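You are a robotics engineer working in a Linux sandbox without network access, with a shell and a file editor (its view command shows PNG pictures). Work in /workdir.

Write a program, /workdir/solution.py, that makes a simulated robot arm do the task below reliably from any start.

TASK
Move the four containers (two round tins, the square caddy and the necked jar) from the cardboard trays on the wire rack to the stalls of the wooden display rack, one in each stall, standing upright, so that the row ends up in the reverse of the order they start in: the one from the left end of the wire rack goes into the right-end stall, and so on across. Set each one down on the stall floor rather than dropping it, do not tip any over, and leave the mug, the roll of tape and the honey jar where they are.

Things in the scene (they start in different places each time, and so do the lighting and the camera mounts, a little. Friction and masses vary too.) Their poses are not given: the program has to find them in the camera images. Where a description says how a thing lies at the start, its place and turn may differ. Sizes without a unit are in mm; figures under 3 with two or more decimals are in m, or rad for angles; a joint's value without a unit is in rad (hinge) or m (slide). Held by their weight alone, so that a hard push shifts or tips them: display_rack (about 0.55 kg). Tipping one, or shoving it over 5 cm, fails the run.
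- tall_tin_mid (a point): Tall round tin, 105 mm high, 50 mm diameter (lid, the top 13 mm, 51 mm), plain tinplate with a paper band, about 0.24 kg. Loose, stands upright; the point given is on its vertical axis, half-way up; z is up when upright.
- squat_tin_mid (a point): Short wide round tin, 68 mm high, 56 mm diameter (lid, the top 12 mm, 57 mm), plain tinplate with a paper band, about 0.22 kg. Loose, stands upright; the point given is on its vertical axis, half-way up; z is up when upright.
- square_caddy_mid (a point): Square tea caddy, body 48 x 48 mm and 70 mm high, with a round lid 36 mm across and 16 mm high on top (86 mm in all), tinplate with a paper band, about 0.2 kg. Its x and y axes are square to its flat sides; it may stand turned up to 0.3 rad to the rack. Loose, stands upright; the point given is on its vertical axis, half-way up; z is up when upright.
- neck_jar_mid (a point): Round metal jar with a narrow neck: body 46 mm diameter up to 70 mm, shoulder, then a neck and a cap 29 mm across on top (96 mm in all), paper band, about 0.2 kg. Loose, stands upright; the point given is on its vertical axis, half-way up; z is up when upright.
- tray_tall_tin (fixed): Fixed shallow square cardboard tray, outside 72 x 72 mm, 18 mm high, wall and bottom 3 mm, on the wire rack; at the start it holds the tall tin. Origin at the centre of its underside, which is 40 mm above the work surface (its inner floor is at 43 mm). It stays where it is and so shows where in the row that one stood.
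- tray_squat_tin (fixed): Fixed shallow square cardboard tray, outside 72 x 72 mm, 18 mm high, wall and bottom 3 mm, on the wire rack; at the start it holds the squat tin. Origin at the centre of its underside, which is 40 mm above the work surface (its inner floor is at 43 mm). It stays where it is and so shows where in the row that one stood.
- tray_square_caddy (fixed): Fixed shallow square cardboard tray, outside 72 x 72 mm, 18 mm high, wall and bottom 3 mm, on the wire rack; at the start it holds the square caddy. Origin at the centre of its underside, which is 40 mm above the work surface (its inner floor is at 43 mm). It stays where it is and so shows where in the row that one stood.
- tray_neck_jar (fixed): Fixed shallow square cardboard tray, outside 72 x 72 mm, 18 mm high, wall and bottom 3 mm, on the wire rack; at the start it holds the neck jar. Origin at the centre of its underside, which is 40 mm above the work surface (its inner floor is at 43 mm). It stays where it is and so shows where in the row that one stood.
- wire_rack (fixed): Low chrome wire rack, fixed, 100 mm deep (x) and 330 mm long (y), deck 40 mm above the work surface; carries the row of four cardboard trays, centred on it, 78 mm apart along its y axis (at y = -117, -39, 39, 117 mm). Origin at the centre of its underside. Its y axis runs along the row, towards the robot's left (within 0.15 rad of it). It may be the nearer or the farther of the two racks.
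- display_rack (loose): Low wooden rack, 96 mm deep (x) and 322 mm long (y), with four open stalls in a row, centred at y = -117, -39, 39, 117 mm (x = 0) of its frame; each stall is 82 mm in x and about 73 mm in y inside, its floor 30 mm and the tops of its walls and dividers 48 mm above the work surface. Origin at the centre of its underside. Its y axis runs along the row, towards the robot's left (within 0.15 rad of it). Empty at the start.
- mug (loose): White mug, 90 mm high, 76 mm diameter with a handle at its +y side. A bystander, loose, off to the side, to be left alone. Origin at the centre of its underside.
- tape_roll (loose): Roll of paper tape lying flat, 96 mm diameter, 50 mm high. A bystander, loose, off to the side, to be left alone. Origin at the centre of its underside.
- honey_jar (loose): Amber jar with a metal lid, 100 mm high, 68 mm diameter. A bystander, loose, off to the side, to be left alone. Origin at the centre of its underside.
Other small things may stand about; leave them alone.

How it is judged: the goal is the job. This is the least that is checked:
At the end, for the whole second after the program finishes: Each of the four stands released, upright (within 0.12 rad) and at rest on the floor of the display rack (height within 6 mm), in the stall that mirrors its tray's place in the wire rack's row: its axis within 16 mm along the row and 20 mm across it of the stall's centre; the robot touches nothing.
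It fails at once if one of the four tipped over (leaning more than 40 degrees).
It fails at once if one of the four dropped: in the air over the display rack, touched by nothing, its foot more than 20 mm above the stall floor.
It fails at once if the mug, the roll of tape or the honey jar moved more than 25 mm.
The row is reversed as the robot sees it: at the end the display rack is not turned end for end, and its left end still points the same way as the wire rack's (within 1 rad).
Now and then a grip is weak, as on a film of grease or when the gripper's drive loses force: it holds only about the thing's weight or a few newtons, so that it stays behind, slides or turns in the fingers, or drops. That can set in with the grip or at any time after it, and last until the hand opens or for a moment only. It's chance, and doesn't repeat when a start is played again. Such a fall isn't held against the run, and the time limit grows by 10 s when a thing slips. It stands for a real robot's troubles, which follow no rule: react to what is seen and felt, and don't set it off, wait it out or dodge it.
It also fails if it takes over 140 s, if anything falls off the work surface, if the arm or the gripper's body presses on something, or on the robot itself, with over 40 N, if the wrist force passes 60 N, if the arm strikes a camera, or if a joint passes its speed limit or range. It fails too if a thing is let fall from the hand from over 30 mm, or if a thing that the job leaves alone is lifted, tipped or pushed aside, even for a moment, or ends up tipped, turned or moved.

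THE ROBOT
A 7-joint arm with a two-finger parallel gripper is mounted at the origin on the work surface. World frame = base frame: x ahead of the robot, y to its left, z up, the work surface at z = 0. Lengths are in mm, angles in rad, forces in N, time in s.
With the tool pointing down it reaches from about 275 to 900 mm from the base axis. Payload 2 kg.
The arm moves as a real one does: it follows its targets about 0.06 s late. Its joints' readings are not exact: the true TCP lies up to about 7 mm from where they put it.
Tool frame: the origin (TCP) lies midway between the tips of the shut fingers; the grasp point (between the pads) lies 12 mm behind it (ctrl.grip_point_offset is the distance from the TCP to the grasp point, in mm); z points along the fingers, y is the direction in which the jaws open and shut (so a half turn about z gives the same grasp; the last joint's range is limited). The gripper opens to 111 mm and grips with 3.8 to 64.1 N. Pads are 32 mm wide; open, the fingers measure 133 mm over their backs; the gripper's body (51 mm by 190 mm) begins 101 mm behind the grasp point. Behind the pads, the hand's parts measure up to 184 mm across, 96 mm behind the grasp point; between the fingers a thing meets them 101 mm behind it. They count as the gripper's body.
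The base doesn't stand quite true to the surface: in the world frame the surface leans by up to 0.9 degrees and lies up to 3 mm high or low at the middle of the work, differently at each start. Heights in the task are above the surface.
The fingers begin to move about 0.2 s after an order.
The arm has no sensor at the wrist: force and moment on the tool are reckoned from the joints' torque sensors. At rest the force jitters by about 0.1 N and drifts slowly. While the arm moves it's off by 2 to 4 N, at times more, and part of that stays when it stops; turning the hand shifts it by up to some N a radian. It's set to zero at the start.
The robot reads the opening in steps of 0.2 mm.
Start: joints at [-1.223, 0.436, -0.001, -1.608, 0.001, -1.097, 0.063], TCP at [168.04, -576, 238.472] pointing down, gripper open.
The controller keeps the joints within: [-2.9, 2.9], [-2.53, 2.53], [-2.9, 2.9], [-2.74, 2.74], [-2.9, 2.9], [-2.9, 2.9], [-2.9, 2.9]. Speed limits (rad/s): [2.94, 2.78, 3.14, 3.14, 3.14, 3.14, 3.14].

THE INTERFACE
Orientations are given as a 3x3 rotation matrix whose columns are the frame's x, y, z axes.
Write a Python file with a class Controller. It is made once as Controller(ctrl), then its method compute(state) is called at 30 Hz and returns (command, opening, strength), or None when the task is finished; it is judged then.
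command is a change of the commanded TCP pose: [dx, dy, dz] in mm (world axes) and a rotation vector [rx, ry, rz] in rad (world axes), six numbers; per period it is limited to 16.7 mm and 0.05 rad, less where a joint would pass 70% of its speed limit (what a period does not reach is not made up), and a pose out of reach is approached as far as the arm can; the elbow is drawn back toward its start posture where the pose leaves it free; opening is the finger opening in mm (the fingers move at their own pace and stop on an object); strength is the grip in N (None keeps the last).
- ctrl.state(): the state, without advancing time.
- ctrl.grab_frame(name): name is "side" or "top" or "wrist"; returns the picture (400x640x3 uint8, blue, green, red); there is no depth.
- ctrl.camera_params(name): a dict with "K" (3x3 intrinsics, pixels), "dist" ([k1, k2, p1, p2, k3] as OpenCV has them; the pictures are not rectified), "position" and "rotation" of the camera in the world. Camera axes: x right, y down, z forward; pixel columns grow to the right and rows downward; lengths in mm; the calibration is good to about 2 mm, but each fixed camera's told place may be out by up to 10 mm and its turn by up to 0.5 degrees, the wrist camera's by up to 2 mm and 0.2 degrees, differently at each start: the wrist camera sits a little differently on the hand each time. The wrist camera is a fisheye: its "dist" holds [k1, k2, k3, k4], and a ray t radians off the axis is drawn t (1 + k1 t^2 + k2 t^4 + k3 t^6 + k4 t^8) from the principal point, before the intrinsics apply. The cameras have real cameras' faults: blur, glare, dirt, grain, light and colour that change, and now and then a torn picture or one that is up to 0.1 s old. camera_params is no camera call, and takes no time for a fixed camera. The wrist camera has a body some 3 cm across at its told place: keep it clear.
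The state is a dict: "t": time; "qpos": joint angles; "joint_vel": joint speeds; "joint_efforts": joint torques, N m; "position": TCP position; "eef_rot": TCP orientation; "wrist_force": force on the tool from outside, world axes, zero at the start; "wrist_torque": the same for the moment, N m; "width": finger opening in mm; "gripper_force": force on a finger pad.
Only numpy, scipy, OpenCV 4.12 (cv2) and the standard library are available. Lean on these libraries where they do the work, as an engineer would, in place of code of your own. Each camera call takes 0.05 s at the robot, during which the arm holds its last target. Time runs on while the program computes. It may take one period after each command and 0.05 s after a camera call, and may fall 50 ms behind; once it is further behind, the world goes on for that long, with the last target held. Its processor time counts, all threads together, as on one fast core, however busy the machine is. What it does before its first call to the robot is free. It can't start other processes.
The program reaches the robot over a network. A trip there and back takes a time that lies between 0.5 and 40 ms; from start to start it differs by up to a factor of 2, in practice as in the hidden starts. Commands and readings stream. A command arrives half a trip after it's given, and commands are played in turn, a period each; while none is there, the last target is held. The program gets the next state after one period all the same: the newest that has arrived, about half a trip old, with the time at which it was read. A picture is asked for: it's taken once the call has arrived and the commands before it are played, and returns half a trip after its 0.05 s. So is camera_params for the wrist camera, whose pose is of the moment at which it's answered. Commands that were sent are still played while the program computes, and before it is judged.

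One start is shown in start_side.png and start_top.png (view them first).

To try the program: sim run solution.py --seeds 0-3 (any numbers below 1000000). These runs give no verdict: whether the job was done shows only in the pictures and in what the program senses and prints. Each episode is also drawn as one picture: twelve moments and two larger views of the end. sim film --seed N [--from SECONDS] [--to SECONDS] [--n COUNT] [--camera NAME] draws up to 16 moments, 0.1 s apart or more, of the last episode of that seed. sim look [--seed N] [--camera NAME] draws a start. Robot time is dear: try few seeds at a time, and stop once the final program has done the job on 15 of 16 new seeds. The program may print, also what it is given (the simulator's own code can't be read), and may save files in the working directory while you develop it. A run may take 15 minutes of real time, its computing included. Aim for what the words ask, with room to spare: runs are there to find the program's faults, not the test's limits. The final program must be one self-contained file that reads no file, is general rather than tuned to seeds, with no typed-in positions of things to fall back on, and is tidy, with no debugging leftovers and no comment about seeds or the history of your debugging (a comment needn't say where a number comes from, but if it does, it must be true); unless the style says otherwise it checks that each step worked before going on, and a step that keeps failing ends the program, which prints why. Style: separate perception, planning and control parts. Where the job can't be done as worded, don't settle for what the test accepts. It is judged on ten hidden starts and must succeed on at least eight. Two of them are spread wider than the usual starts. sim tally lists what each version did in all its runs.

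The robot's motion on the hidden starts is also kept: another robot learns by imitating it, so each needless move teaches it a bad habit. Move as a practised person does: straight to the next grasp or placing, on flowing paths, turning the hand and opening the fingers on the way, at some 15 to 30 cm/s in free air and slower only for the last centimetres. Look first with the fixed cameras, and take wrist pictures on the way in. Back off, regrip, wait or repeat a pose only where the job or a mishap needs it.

View /workdir/start_side.png

View /workdir/start_top.png

```bash
cd /workdir; ls -la; sim --help; sim run --help; sim look --help; sim film --help; nproc; python3 -c "import cv2,scipy,sys;print(cv2.__version__,scipy.__version__,sys.version)"
```

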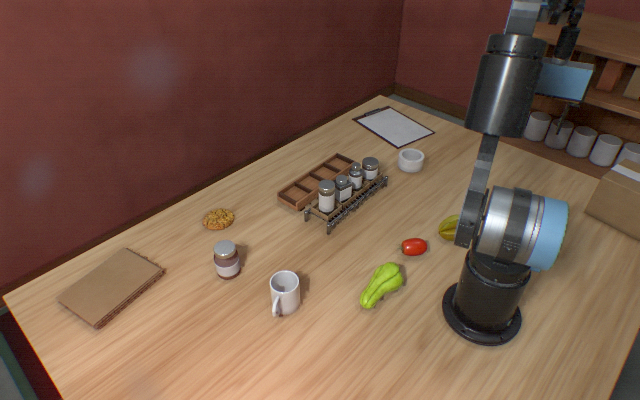

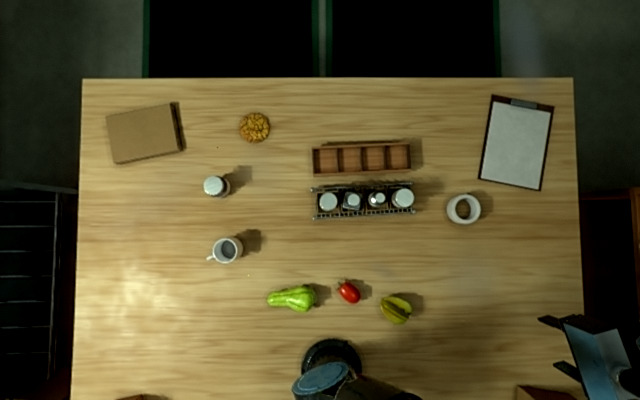

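```text
total 680
drwxr-xr-x  3 agent agent   4096 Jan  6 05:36 .
drwxr-xr-x 23 root  root    4096 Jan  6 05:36 ..
drwxr-xr-x  2 agent agent   4096 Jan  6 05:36 pics
-rw-r--r--  1 agent agent 409670 Jan  1  1970 start_side.png
-rw-r--r--  1 agent agent 269570 Jan  1  1970 start_top.png
usage: sim [-h] {run,look,film,tally} ...

positional arguments:
  {run,look,film,tally}

options:
  -h, --help            show this help message and exit
usage: sim run [-h] [--seeds SEEDS] [--film] program

positional arguments:
  program

options:
  -h, --help     show this help message and exit
  --seeds SEEDS
  --film
usage: sim look [-h] [--seed SEED] [--camera CAMERA]

options:
  -h, --help       show this help message and exit
  --seed SEED
  --camera CAMERA
usage: sim film [-h] [--seed SEED] [--from START] [--to STOP] [--n N]
                [--camera CAMERA]

options:
  -h, --help       show this help message and exit
  --seed SEED
  --from START
  --to STOP
  --n N
  --camera CAMERA
4
4.12.0 1.16.1 3.13.15 (main, Aug  5 2026, 12:25:43) [GCC 15.3.0]
```

```bash
cd /workdir; mkdir -p d; cat > probe.py <<'E'
import numpy as np, cv2, pickle, time, os
class Controller:
    def __init__(s,c):
        s.c=c
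        out={}
        for n in ('top','side','wrist'):
            out[n]=(c.grab_frame(n),c.camera_params(n))
            print(n,out[n][1])
        out['st']=c.state(); print(out['st'], c.grip_point_offset, [a for a in dir(c) if a[0]!='_'])
        pickle.dump(out,open('d/p%d.pkl'%time.time_ns(),'wb'))
    def compute(s,st): return None
E
time sim run probe.py --seeds 0-1; ls d pics; time sim look --seed 2; ls pics
```

```text
seed 0: ran (1.52 s)
  peaks (forces smoothed over 0.04 s; joint_speed as a share of its limit): {'wrist_N': 0.02, 'joint_speed': 0.0}
  printed:
    top {'K': array([[366.26666667,   0.        , 319.5       ],
           [  0.        , 366.26666667, 199.5       ],
           [  0.        ,   0.        ,   1.        ]]), 'dist': array([-0.05,  0.06,  0.  ,  0.  ,  0.  ]), 'position': array([ 478.6295788 ,   20.44355652, 1225.76707481]), 'rotation': array([[-0.01019987, -0.99801931,  0.06207589],
           [-0.99992711,  0.0105811 ,  0.00581574],
           [-0.00646105, -0.06201205, -0.99805449]])}
    side {'K': array([[428.545,   0.   , 320.6  ],
           [  0.   , 428.545, 201.545],
           [  0.   ,   0.   ,   1.   ]]), 'dist': array([0., 0., 0., 0., 0.]), 'position': array([-166.28135276,  762.2705867 ,  928.42190734]), 'rotation': array([[-0.71190567, -0.45476468,  0.53514428],
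           [-0.7022204 ,  0.45145459, -0.55052272],
           [ 0.00876495, -0.76770947, -0.64073812]])}
    wrist {'K': array([[152.5 ,   0.  , 320.5 ],
           [  0.  , 152.2 , 197.15],
           [  0.  ,   0.  ,   1.  ]]), 'dist': array([ 0.1013, -0.0175,  0.    ,  0.    ]), 'position': array([ 171.16249007, -647.57374225,  436.14948059]), 'rotation': array([[-9.60048667e-01, -2.73076224e-01, -6.11222762e-02],
           [-2.79831869e-01,  9.36218555e-01,  2.12576909e-01],
           [-8.25890621e-04,  2.21188139e-01, -9.75230806e-01]])}
    {'t': 0.2083, 'qpos': array([-1.22258478e+00,  4.36285562e-01, -1.12513310e-03, -1.60902537e+00,
            7.22957609e-04, -1.09713344e+00,  6.30042833e-02]), 'joint_vel': array([-5.59023113e-05, -2.07867384e-05,  2.58949352e-04, -3.27435652e-04,
            3.83134219e-04,  3.99100358e-04,  7.11564065e-04]), 'joint_efforts': array([-1.65388761e-01, -4.43936859e+01, -2.06974850e+00,  1.39773695e+01,
           -7.22167469e-01,  2.02865592e-02,  8.47218570e-03]), 'position': array([ 167.9701912 , -575.53954293,  238.16151614]), 'eef_rot': array([[ 2.80060579e-01, -9.59982320e-01, -1.31795491e-04],
           [-9.59981944e-01, -2.80060587e-01,  8.57701050e-04],
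           [-8.60288567e-04, -1.13686961e-04, -9.99999623e-01]]), 'wrist_force': array([ 0.0085048 , -0.00949111,  0.03014073]), 'wrist_torque': array([-0.00057523, -0.00330941,  0.00698649]), 'gripper_force': 0.0, 'width': 111.09} 11.5 ['PlanningError', 'camera_params', 'grab_frame', 'grip_point_offset', 'state']
seed 1: ran (1.52 s)
  peaks (forces smoothed over 0.04 s; joint_speed as a share of its limit): {'wrist_N': 0.02, 'joint_speed': 0.0}
  printed:
    top {'K': array([[366.26666667,   0.        , 319.5       ],
           [  0.        , 366.26666667, 199.5       ],
           [  0.        ,   0.        ,   1.        ]]), 'dist': array([-0.05,  0.06,  0.  ,  0.  ,  0.  ]), 'position': array([ 471.28418031,   43.78124341, 1241.88717544]), 'rotation': array([[-0.02006634, -0.9979807 ,  0.06026498],
           [-0.99979178,  0.02025318,  0.00249103],
           [-0.00370656, -0.06020244, -0.99817931]])}
    side {'K': array([[428.545,   0.   , 320.6  ],
           [  0.   , 428.545, 201.545],
           [  0.   ,   0.   ,   1.   ]]), 'dist': array([0., 0., 0., 0., 0.]), 'position': array([-155.18444469,  784.67985633,  942.35003542]), 'rotation': array([[-0.73312158, -0.43558911,  0.52229769],
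           [-0.68007358,  0.47598807, -0.55761571],
           [-0.00571614, -0.76400097, -0.64518977]])}
    wrist {'K': array([[152.5 ,   0.  , 320.5 ],
           [  0.  , 152.2 , 197.15],
           [  0.  ,   0.  ,   1.  ]]), 'dist': array([ 0.1013, -0.0175,  0.    ,  0.    ]), 'position': array([ 171.24110455, -647.84180796,  436.50486113]), 'rotation': array([[-9.60052602e-01, -2.73119645e-01, -6.08659253e-02],
           [-2.79818257e-01,  9.36390261e-01,  2.11837253e-01],
           [-8.62655746e-04,  2.20406304e-01, -9.75407770e-01]])}
    {'t': 0.2167, 'qpos': array([-1.22259104e+00,  4.36317510e-01, -1.09984978e-03, -1.60820461e+00,
            6.88532154e-04, -1.09711306e+00,  6.30288225e-02]), 'joint_vel': array([ 4.85757666e-05,  7.95984264e-05,  5.97307714e-04,  6.23858436e-04,
           -1.97513683e-04,  2.04455929e-04, -2.97520474e-04]), 'joint_efforts': array([ 4.78774233e-01, -4.46296238e+01, -1.83152683e+00,  1.53165142e+01,
           -6.88314979e-01,  3.03659376e-02, -1.00844405e-02]), 'position': array([ 168.1261113 , -575.97052373,  238.45071516]), 'eef_rot': array([[ 2.80068582e-01, -9.59979986e-01,  1.24736185e-04],
           [-9.59979993e-01, -2.80068573e-01,  9.00045878e-05],
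           [-5.14679176e-05, -1.44951700e-04, -9.99999988e-01]]), 'wrist_force': array([-0.0475859 ,  0.02339775,  0.01438036]), 'wrist_torque': array([-0.01914452, -0.00532921, -0.00161307]), 'gripper_force': 0.0, 'width': 111.09} 11.5 ['PlanningError', 'camera_params', 'grab_frame', 'grip_point_offset', 'state']
2 run
d:
p1799213836746752333.pkl
p1799213838163674641.pkl

pics:
picture: /workdir/pics/look_1.png
look_1.png

real	0m7.175s
user	0m0.038s
sys	0m0.004s

real	0m3.215s
user	0m0.044s
sys	0m0.008s
```

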